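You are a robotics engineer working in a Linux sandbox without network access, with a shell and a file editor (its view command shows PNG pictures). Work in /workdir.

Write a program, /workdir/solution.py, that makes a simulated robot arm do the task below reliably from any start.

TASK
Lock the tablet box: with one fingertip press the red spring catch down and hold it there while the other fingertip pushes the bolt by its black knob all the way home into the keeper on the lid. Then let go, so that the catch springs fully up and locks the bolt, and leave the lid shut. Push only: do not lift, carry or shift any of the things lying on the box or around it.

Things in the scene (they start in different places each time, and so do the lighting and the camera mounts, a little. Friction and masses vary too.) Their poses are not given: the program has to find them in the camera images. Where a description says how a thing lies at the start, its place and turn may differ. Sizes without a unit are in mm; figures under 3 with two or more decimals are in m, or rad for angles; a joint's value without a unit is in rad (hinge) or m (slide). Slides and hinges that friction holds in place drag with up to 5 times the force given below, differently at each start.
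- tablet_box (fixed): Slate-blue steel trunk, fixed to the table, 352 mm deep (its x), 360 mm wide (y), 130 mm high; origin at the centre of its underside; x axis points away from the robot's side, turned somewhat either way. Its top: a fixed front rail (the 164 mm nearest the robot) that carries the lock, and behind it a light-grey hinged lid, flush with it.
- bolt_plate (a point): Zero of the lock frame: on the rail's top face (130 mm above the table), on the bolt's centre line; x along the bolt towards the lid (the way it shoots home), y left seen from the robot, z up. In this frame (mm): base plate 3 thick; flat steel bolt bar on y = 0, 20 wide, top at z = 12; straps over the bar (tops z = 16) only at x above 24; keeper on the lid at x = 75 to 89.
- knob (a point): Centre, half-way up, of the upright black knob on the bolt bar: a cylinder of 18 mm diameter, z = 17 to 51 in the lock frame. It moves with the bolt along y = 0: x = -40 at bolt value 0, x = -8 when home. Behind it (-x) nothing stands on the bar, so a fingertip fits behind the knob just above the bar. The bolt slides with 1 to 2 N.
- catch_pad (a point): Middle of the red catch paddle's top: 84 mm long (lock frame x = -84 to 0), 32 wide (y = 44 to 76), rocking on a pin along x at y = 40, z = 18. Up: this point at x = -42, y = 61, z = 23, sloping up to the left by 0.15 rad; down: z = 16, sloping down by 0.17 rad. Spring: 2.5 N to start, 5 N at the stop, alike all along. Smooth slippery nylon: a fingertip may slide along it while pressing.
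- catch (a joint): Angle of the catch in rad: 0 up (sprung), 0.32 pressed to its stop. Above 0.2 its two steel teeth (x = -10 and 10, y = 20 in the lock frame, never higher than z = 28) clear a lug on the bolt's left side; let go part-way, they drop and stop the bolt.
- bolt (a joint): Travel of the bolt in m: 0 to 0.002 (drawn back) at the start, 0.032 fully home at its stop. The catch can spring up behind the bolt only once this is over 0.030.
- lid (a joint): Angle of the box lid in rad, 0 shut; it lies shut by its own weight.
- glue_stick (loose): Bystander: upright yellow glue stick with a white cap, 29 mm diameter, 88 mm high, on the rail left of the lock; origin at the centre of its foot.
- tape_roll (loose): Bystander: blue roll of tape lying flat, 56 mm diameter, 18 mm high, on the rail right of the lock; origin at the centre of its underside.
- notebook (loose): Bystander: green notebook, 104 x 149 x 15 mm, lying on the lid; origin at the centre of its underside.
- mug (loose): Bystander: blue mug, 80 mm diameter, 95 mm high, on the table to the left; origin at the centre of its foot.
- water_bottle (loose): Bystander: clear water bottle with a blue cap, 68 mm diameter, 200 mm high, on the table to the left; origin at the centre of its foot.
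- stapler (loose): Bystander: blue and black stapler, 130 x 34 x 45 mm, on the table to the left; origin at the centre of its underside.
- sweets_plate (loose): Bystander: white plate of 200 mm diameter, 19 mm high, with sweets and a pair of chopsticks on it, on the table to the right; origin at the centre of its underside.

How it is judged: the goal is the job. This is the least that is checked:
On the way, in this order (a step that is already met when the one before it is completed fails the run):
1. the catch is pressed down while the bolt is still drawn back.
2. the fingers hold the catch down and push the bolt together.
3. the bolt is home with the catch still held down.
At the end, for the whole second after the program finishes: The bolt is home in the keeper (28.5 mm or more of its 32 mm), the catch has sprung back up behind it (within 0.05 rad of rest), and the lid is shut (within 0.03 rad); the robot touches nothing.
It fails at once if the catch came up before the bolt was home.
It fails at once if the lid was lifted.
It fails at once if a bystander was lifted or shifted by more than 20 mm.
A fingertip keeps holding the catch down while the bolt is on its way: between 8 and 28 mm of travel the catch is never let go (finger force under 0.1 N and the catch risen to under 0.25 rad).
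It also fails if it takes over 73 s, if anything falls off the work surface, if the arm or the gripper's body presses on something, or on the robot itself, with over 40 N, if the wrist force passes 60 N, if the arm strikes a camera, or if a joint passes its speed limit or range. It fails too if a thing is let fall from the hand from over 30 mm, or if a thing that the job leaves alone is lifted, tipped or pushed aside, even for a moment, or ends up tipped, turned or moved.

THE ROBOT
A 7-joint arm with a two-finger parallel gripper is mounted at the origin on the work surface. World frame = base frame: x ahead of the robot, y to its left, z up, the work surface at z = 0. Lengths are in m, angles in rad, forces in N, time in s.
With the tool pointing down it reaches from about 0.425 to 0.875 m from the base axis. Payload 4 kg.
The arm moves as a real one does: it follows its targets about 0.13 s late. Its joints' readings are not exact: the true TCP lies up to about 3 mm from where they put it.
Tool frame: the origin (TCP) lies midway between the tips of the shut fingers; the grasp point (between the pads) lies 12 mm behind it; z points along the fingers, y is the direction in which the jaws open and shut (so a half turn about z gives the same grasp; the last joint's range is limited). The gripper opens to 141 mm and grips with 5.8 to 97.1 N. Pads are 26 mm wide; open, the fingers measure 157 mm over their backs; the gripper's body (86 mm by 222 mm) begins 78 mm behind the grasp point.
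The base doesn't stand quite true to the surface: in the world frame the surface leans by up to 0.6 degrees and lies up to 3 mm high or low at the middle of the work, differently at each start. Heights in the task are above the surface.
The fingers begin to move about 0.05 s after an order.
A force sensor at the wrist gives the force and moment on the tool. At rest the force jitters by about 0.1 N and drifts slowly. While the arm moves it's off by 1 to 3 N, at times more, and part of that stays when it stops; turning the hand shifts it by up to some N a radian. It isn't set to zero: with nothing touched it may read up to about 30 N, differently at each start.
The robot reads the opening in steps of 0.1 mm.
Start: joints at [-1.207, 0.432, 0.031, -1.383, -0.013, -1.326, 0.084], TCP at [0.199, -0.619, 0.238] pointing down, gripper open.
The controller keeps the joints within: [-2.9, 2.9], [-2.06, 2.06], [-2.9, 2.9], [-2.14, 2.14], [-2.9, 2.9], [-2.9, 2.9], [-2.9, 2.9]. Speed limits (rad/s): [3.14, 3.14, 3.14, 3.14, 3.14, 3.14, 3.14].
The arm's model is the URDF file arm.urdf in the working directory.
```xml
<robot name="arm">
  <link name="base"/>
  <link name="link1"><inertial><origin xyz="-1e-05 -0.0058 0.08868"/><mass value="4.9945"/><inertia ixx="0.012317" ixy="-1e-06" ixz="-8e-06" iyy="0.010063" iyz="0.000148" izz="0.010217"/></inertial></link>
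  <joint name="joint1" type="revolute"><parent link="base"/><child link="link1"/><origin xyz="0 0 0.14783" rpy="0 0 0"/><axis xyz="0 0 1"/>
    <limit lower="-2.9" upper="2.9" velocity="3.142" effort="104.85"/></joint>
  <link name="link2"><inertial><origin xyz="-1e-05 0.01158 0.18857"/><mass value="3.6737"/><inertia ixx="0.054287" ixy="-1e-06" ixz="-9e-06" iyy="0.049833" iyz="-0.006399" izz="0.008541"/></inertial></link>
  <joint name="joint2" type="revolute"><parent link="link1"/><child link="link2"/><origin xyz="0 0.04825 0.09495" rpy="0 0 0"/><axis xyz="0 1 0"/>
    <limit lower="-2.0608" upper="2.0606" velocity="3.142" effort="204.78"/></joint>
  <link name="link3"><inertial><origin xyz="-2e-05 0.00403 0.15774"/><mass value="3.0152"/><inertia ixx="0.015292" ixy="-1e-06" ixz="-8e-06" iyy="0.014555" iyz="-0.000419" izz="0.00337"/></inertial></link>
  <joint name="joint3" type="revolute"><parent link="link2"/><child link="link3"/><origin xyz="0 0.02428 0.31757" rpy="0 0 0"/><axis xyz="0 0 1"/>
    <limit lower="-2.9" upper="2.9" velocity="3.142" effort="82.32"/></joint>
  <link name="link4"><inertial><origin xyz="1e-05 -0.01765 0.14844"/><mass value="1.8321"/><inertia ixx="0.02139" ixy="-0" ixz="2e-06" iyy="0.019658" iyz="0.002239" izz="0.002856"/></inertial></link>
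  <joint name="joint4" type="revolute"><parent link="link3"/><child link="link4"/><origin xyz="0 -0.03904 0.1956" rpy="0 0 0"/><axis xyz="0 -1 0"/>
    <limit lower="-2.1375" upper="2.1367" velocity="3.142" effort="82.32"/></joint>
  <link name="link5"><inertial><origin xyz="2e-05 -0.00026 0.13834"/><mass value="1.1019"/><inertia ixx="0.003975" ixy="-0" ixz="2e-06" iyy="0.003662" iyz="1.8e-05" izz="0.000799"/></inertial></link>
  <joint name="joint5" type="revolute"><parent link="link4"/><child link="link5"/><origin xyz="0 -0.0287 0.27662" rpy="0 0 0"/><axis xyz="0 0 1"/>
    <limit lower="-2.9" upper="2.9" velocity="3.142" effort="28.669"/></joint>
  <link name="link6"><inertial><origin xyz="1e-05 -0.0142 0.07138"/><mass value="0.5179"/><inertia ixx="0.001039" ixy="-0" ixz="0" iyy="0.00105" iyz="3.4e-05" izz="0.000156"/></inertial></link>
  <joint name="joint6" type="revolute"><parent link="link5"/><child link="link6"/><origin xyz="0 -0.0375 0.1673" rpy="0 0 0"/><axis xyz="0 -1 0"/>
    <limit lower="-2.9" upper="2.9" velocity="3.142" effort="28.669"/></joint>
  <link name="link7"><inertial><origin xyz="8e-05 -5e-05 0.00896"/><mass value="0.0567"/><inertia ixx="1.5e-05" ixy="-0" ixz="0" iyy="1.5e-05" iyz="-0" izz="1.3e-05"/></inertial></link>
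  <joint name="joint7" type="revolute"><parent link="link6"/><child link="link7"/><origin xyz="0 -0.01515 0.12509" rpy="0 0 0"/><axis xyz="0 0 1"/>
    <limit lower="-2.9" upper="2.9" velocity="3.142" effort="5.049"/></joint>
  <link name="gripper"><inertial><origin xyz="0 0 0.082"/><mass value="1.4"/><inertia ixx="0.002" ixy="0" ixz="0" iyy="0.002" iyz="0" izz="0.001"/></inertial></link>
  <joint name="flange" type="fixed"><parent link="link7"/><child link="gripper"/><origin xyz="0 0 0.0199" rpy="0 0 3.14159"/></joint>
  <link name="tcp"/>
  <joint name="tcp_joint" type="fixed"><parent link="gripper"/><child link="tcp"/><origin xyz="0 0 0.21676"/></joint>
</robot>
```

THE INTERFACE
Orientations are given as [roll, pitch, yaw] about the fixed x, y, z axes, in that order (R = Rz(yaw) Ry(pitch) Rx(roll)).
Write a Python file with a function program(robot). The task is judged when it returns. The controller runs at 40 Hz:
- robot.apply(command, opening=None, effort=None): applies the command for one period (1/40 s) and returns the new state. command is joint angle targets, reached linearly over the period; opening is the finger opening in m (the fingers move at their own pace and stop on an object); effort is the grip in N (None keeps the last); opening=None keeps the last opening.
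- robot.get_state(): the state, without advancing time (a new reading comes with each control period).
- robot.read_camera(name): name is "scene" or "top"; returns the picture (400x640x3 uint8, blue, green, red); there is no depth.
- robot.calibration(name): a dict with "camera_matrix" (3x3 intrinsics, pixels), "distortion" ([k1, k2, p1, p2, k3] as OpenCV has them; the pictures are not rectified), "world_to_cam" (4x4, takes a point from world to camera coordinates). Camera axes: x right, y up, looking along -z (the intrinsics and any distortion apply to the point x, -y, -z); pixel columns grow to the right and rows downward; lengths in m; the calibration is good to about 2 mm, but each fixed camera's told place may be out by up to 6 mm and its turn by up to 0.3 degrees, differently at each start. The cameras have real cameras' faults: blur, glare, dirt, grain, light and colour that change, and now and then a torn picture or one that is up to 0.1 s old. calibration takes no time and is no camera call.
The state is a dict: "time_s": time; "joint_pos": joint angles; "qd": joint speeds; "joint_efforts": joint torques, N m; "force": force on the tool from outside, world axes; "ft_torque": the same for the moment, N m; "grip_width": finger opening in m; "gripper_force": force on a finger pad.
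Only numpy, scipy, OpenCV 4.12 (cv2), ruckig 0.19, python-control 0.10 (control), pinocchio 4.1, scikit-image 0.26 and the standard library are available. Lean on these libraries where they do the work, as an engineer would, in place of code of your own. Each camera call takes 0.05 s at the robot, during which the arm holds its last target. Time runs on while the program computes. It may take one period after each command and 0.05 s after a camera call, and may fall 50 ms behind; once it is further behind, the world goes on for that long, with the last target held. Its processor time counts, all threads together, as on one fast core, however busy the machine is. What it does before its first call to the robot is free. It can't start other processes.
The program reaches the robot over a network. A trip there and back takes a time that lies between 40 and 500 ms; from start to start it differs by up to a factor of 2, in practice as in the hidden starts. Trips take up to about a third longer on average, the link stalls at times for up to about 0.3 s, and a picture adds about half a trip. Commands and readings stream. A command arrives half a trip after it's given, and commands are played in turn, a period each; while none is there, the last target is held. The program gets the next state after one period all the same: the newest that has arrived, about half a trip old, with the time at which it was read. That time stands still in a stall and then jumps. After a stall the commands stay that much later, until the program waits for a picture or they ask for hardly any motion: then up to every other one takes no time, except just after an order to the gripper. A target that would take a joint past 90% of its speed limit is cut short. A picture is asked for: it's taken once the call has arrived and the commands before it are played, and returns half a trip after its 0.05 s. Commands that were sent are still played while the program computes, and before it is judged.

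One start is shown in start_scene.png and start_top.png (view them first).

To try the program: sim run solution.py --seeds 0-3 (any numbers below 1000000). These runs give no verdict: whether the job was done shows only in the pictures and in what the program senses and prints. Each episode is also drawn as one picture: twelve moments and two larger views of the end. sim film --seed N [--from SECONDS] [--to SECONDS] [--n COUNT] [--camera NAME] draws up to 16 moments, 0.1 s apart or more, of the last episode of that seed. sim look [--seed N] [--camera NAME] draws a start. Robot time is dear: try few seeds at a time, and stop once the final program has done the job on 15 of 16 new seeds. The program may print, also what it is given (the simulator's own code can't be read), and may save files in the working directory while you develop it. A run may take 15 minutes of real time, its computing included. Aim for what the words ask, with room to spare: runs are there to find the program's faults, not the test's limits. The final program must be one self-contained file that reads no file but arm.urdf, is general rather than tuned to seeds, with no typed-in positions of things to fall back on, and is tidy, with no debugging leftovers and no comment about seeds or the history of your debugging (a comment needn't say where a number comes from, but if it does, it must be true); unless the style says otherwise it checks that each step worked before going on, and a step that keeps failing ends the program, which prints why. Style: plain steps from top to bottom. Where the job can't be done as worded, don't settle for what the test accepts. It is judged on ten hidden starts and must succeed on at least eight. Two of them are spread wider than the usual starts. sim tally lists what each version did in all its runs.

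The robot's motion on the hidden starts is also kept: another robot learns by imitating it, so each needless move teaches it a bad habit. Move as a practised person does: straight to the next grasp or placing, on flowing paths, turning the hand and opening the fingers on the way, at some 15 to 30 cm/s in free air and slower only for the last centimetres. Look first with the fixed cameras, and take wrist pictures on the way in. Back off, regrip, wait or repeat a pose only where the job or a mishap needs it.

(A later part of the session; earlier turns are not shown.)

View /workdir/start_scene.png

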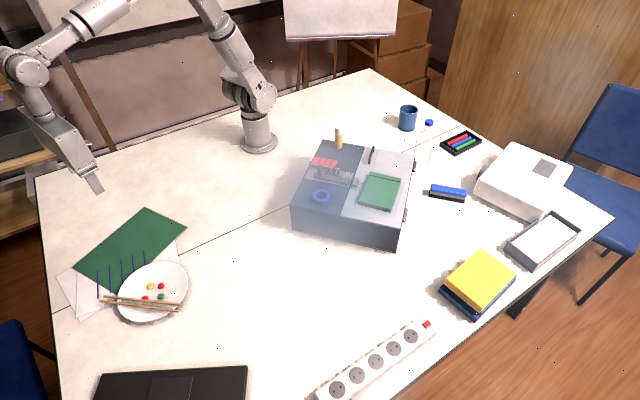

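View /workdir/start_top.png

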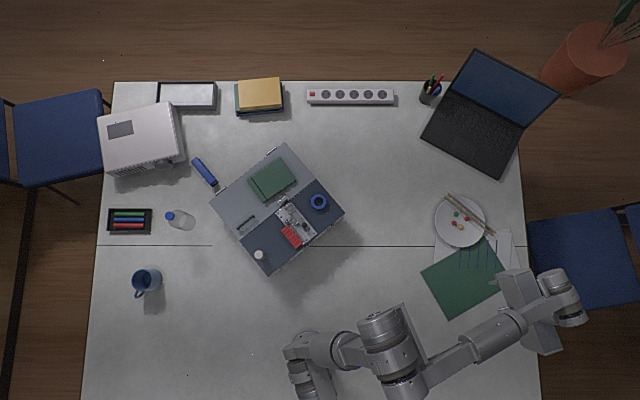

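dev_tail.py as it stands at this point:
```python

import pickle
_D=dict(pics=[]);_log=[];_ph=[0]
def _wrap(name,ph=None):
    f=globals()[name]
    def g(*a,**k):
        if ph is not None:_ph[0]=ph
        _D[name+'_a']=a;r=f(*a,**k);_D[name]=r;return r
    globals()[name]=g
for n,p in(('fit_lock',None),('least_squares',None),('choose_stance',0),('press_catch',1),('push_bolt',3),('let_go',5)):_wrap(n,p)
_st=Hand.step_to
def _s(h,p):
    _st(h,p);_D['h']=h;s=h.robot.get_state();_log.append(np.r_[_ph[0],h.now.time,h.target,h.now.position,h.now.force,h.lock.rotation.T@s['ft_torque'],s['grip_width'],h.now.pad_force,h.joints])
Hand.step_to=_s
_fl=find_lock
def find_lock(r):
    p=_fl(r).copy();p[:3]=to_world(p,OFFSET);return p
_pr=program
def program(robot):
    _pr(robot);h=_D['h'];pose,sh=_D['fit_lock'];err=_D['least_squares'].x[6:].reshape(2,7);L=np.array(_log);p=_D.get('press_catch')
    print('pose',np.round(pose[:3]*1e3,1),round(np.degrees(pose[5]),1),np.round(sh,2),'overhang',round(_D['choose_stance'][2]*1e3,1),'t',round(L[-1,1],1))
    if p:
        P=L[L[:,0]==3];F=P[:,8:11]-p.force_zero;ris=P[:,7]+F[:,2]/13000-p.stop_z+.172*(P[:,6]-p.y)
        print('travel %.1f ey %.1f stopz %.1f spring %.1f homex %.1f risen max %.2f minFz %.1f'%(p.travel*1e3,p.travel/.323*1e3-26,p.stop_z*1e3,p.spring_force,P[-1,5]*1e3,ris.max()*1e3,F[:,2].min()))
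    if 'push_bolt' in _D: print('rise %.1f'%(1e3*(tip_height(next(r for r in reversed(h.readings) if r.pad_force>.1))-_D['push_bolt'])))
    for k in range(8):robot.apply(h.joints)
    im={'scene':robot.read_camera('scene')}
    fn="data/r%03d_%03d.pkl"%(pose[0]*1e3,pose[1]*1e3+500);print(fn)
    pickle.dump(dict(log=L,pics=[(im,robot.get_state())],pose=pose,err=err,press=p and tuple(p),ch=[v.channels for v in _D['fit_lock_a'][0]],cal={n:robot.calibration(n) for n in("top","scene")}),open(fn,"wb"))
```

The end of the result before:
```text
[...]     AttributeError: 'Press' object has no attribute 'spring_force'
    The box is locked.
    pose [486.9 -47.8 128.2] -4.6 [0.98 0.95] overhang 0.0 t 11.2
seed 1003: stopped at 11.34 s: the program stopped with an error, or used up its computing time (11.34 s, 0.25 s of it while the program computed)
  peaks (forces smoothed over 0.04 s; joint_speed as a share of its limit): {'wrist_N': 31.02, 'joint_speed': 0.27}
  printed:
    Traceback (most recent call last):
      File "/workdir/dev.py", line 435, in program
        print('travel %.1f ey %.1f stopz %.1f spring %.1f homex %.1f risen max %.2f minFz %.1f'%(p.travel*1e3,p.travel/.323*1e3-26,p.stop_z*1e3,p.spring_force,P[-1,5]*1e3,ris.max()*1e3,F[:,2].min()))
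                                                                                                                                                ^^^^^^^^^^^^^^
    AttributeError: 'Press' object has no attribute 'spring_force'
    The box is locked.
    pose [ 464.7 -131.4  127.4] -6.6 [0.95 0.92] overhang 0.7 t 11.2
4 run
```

```bash
cd /workdir; sed -i 's/p.spring_force/0/' dev_tail.py; cat > ends.py <<'E'
import cv2,glob,sys,numpy as np
out=[]
for s in range(int(sys.argv[1]),int(sys.argv[2])+1):
    im=cv2.imread(sorted(glob.glob(f'pics/film_*_{s}.png'))[-1])[675:,600:];f=im.astype(np.float32)
    r=cv2.blur(f[...,2]-2*f[...,1]+f[...,0],(7,7))[150:270,190:420];_,_,_,(x,y)=cv2.minMaxLoc(r);x+=190;y+=150
    z=cv2.resize(im[y-45:y+75,x-65:x+55],None,fx=4,fy=4,interpolation=cv2.INTER_CUBIC);cv2.putText(z,str(s),(5,25),0,.8,(0,255,255),2);out.append(z)
cv2.imwrite('z.png',cv2.vconcat([cv2.hconcat(out[i:i+4]) for i in range(0,len(out),4)]))
E
sim run solution.py --seeds 2000-2007 | grep -v drawn; python3 ends.py 2000 2007; cp pics/film_*_2003.png z2.png
```

View /workdir/z.png

View /workdir/z2.png

```text
seed 2000: ran (11.65 s, 0.29 s of it while the program computed)
  peaks (forces smoothed over 0.04 s; joint_speed as a share of its limit): {'wrist_N': 24.14, 'joint_speed': 0.26}
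  printed:
    The box is locked.
seed 2001: ran (12.65 s, 0.28 s of it while the program computed)
  peaks (forces smoothed over 0.04 s; joint_speed as a share of its limit): {'wrist_N': 30.91, 'joint_speed': 0.24}
  printed:
    The box is locked.
seed 2002: ran (13.24 s, 0.26 s of it while the program computed)
  peaks (forces smoothed over 0.04 s; joint_speed as a share of its limit): {'wrist_N': 20.96, 'joint_speed': 0.23}
  printed:
    The box is locked.
seed 2003: ran (13.02 s, 0.26 s of it while the program computed)
  peaks (forces smoothed over 0.04 s; joint_speed as a share of its limit): {'wrist_N': 30.32, 'joint_speed': 0.28}
  printed:
    The box is locked.
seed 2004: ran (12.25 s, 0.34 s of it while the program computed)
  peaks (forces smoothed over 0.04 s; joint_speed as a share of its limit): {'wrist_N': 30.57, 'joint_speed': 0.23}
  printed:
    The box is locked.
seed 2005: ran (13.08 s, 0.27 s of it while the program computed)
  peaks (forces smoothed over 0.04 s; joint_speed as a share of its limit): {'wrist_N': 33.0, 'joint_speed': 0.24}
  printed:
    The box is locked.
seed 2006: ran (12.46 s, 0.27 s of it while the program computed)
  peaks (forces smoothed over 0.04 s; joint_speed as a share of its limit): {'wrist_N': 32.48, 'joint_speed': 0.24}
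  printed:
    The box is locked.
seed 2007: ran (12.37 s, 0.25 s of it while the program computed)
  peaks (forces smoothed over 0.04 s; joint_speed as a share of its limit): {'wrist_N': 31.54, 'joint_speed': 0.23}
  printed:
    The box is locked.
8 run
```

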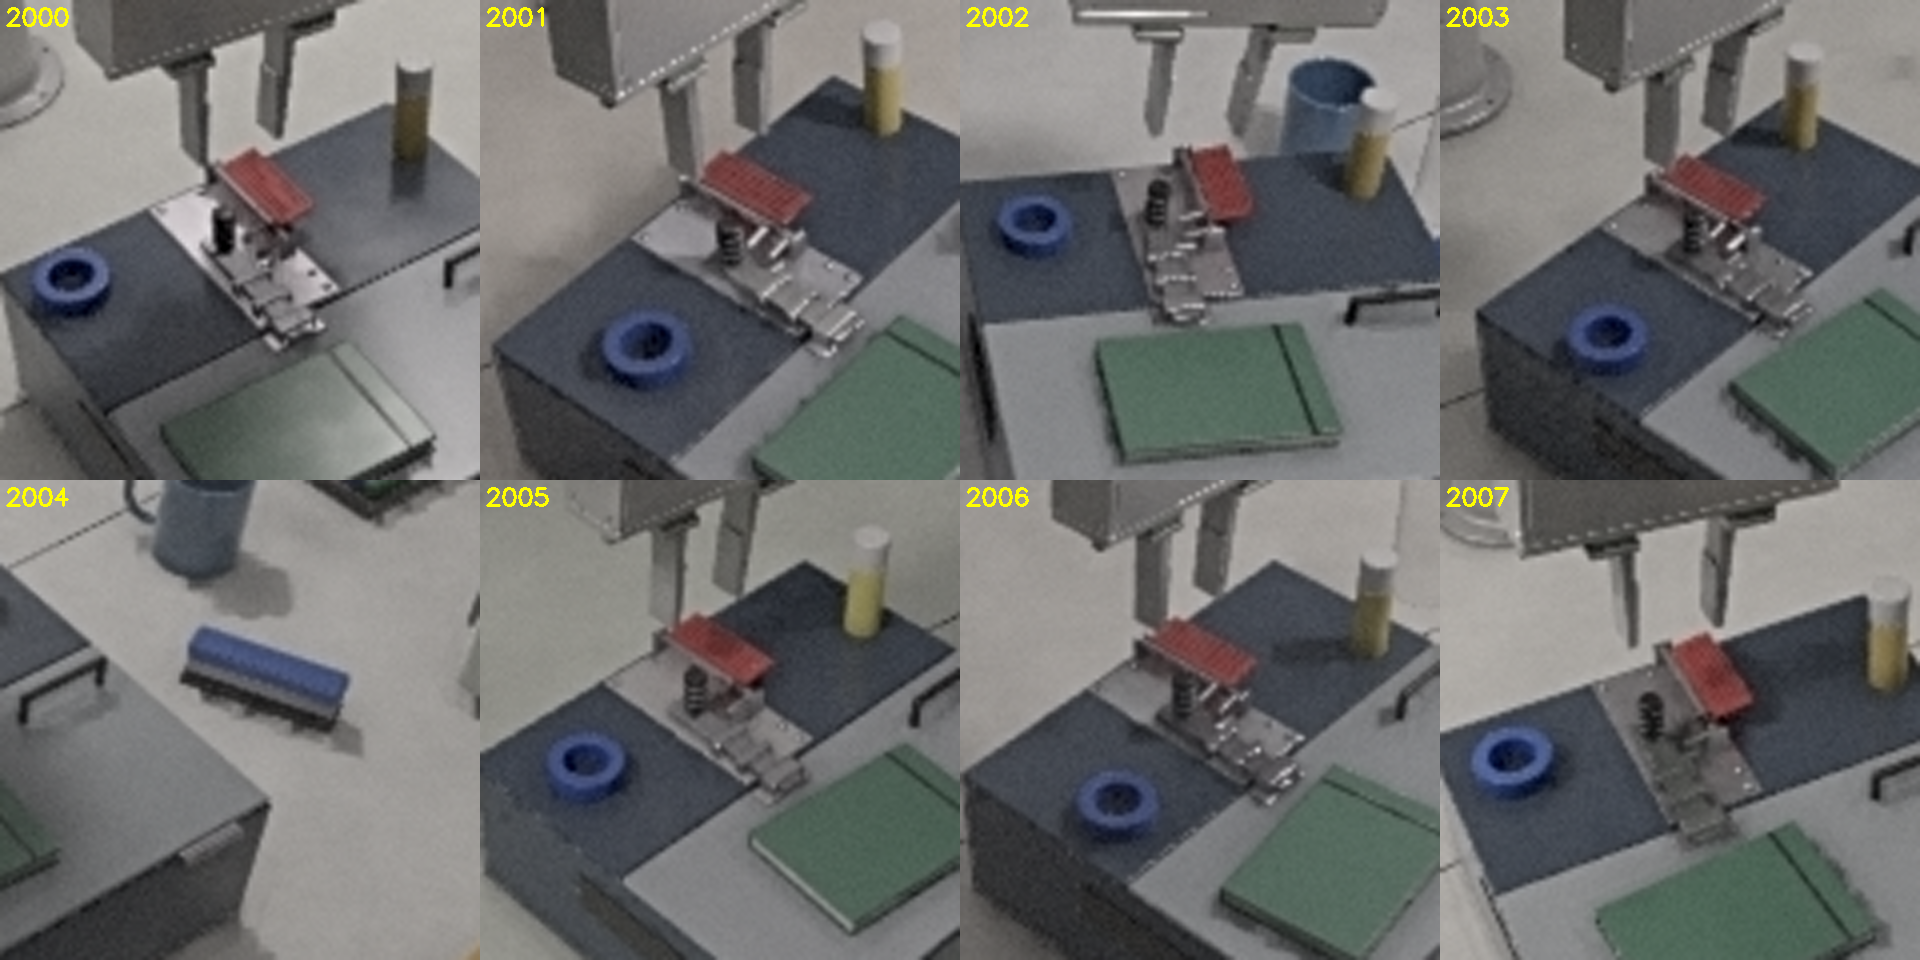

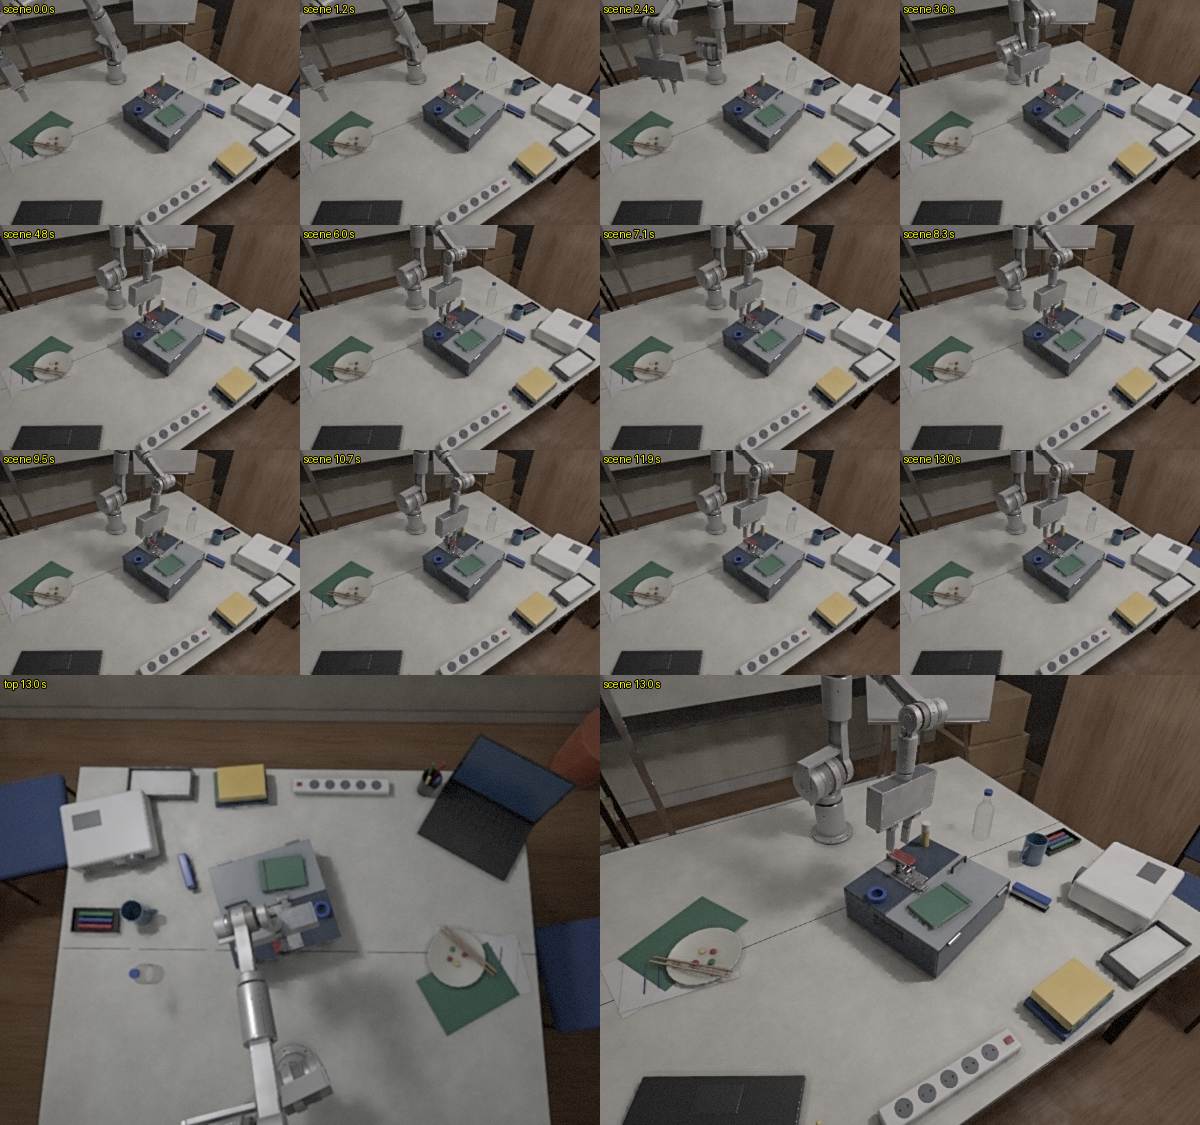

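```bash
cd /workdir; ls pics/film_*_2015.png 2>/dev/null || sim run solution.py --seeds 2008-2015 | grep -v drawn; sed -i 's/f\[...,2\]-2\*f\[...,1\]+f\[...,0\]/f[...,2]-f[...,1]-abs(f[...,1]-f[...,0])/' ends.py; python3 ends.py 2004 2015; sim tally; tail -20 solution.py
```

View /workdir/z.png

```text
seed 2008: ran (12.18 s, 0.24 s of it while the program computed)
  peaks (forces smoothed over 0.04 s; joint_speed as a share of its limit): {'wrist_N': 32.64, 'joint_speed': 0.24}
  printed:
    The box is locked.
seed 2009: ran (13.09 s, 0.28 s of it while the program computed)
  peaks (forces smoothed over 0.04 s; joint_speed as a share of its limit): {'wrist_N': 31.08, 'joint_speed': 0.23}
  printed:
    The box is locked.
seed 2010: ran (12.87 s, 0.28 s of it while the program computed)
  peaks (forces smoothed over 0.04 s; joint_speed as a share of its limit): {'wrist_N': 30.13, 'joint_speed': 0.28}
  printed:
    The box is locked.
seed 2011: ran (11.17 s, 0.26 s of it while the program computed)
  peaks (forces smoothed over 0.04 s; joint_speed as a share of its limit): {'wrist_N': 25.15, 'joint_speed': 0.22}
  printed:
    The box is locked.
seed 2012: ran (11.97 s, 0.26 s of it while the program computed)
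  peaks (forces smoothed over 0.04 s; joint_speed as a share of its limit): {'wrist_N': 25.32, 'joint_speed': 0.24}
  printed:
    The box is locked.
seed 2013: ran (12.41 s, 0.26 s of it while the program computed)
  peaks (forces smoothed over 0.04 s; joint_speed as a share of its limit): {'wrist_N': 26.79, 'joint_speed': 0.25}
  printed:
    The box is locked.
seed 2014: ran (13.52 s, 0.57 s of it while the program computed)
  peaks (forces smoothed over 0.04 s; joint_speed as a share of its limit): {'wrist_N': 27.8, 'joint_speed': 0.24}
  printed:
    The box is locked.
seed 2015: ran (12.24 s, 0.31 s of it while the program computed)
  peaks (forces smoothed over 0.04 s; joint_speed as a share of its limit): {'wrist_N': 22.95, 'joint_speed': 0.27}
  printed:
    The box is locked.
8 run
version 1, grab.py: 8 runs, on seeds 0-7; peak wrist force 1 N, highest fall 0 mm, largest shift of a thing to be left alone 0 mm
version 2, exp.py: 2 runs, on seeds 0-1; peak wrist force 45 N, highest fall 0 mm, largest shift of a thing to be left alone 0 mm
version 3, dev.py: 3 runs, on seeds 0-2; peak wrist force 28 N, highest fall 0 mm, largest shift of a thing to be left alone 0 mm
version 4, dev.py: 4 runs, on seeds 3-6; peak wrist force 31 N, highest fall 0 mm, largest shift of a thing to be left alone 0 mm
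version 5, dev.py: 1 runs, on seeds 7; peak wrist force 29 N, highest fall 0 mm, largest shift of a thing to be left alone 0 mm
version 6, dev.py: 1 runs, on seeds 4; peak wrist force 29 N, highest fall 0 mm, largest shift of a thing to be left alone 0 mm
version 7, dev.py: 1 runs, on seeds 6; peak wrist force 34 N, highest fall 0 mm, largest shift of a thing to be left alone 0 mm
version 8, dev.py: 4 runs, on seeds 1000-1003; peak wrist force 31 N, highest fall 0 mm, largest shift of a thing to be left alone 0 mm
version 9, solution.py as it stands: 16 runs, on seeds 2000-2015; peak wrist force 33 N, highest fall 0 mm, largest shift of a thing to be left alone 0 mm
    if parting_z - stop_z < 0.75 * full_travel:
        raise Failure("the catch did not spring up behind the bolt")


def program(robot):
    cv2.setNumThreads(1)
    model = pin.buildModelFromUrdf("arm.urdf")
    try:
        hand = Hand(robot, model, find_lock(robot))
        stance = choose_stance(hand)
        approach(hand, stance)
        press = press_catch(hand)
        try:
            stop_z = push_bolt(hand, press, HOME_X - stance.overhang)
        finally:
            let_go(hand)
        check_locked(hand, stop_z)
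        print("The box is locked.")
    except Failure as failure:
        print(f"Stopped: {failure}.")
```

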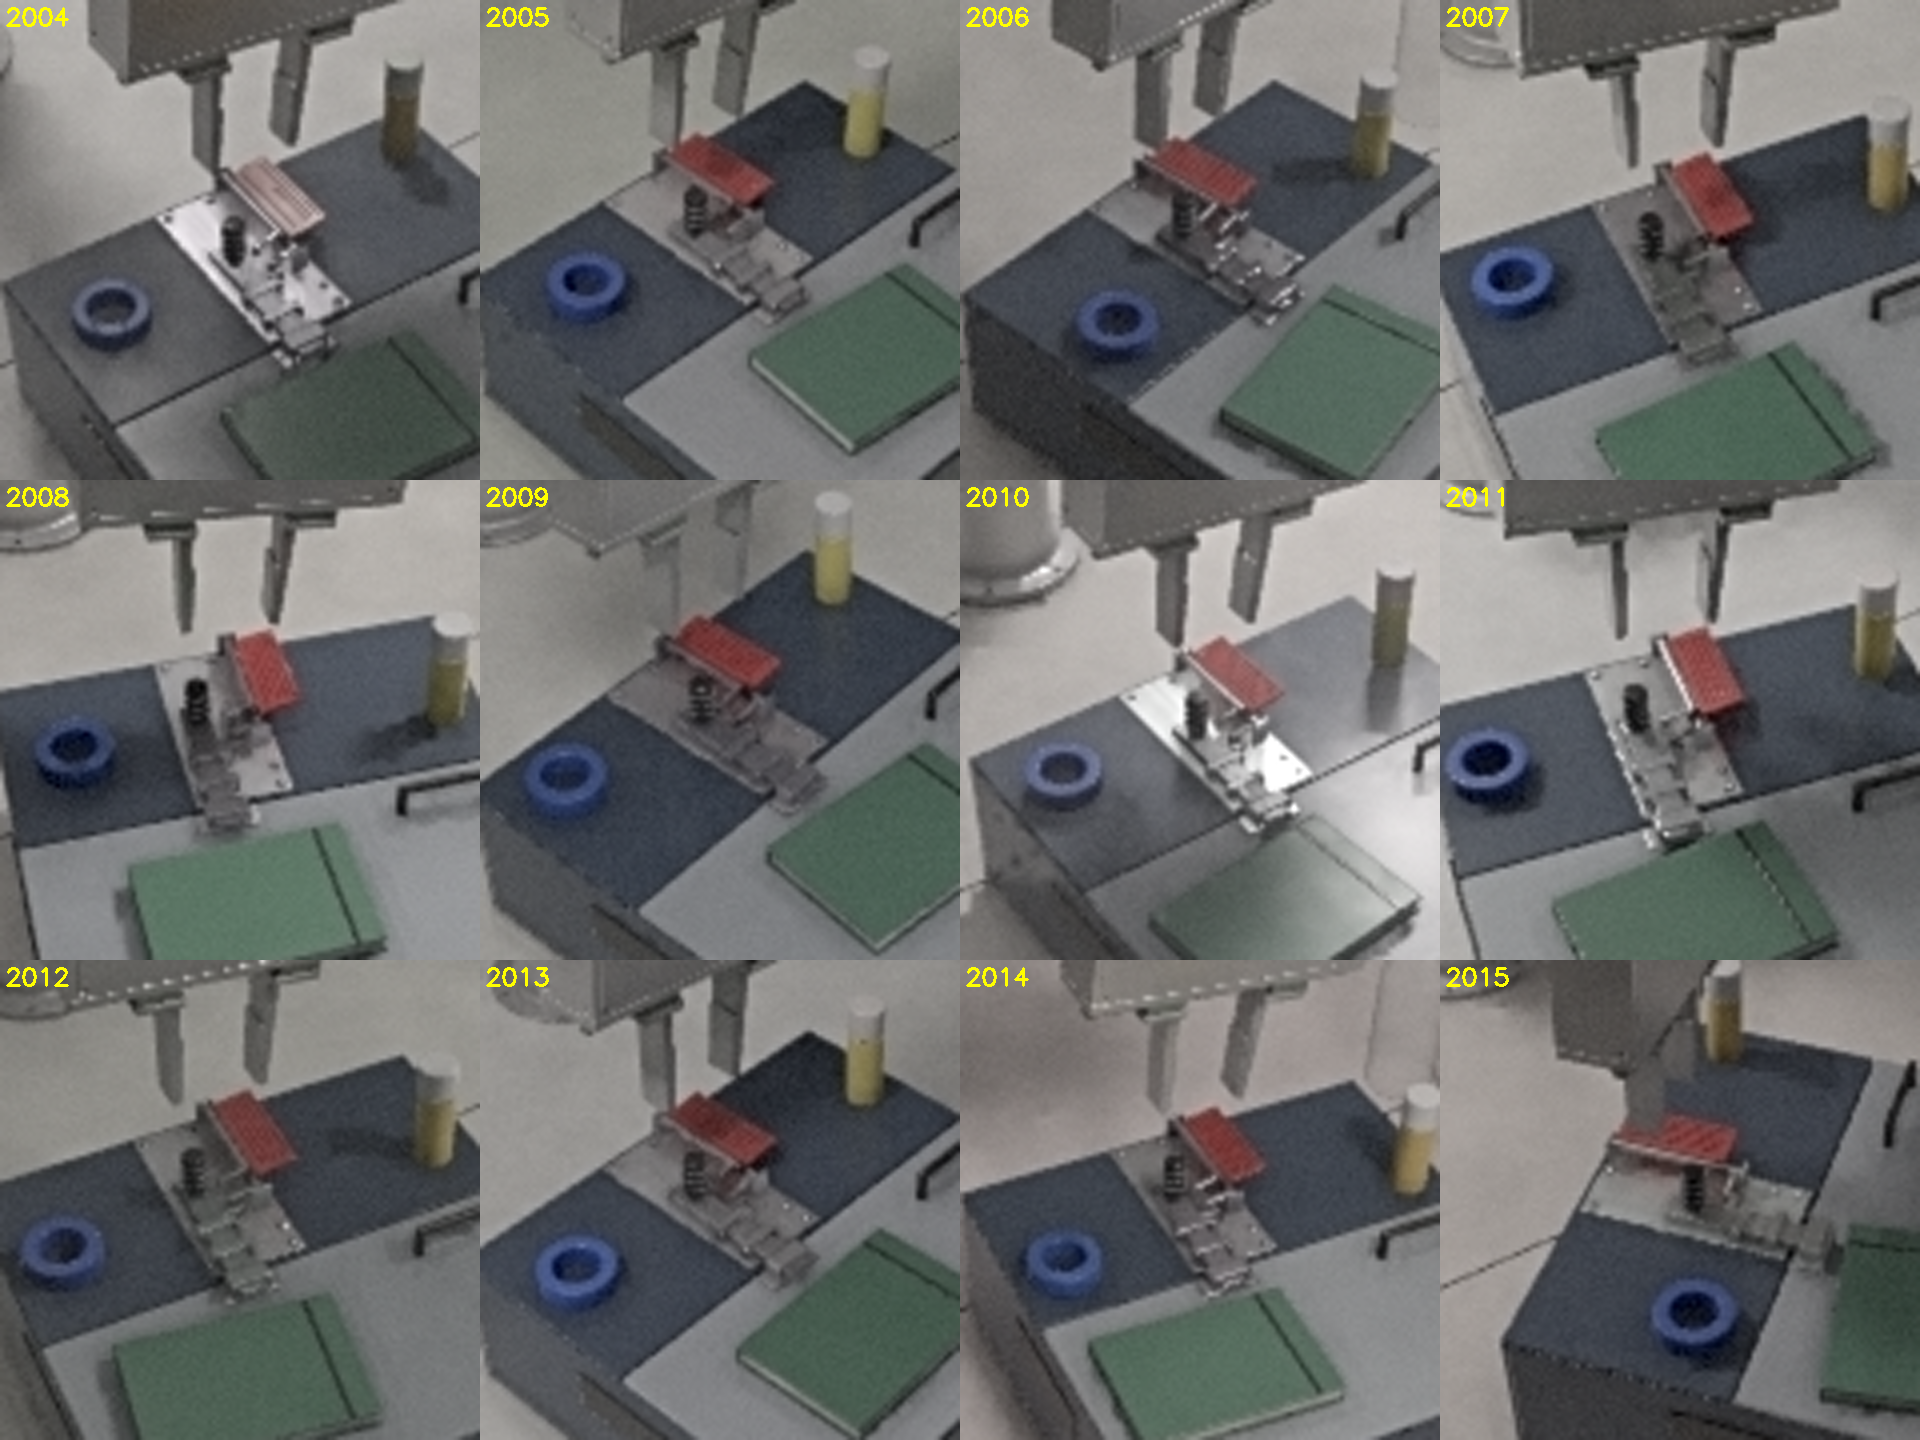

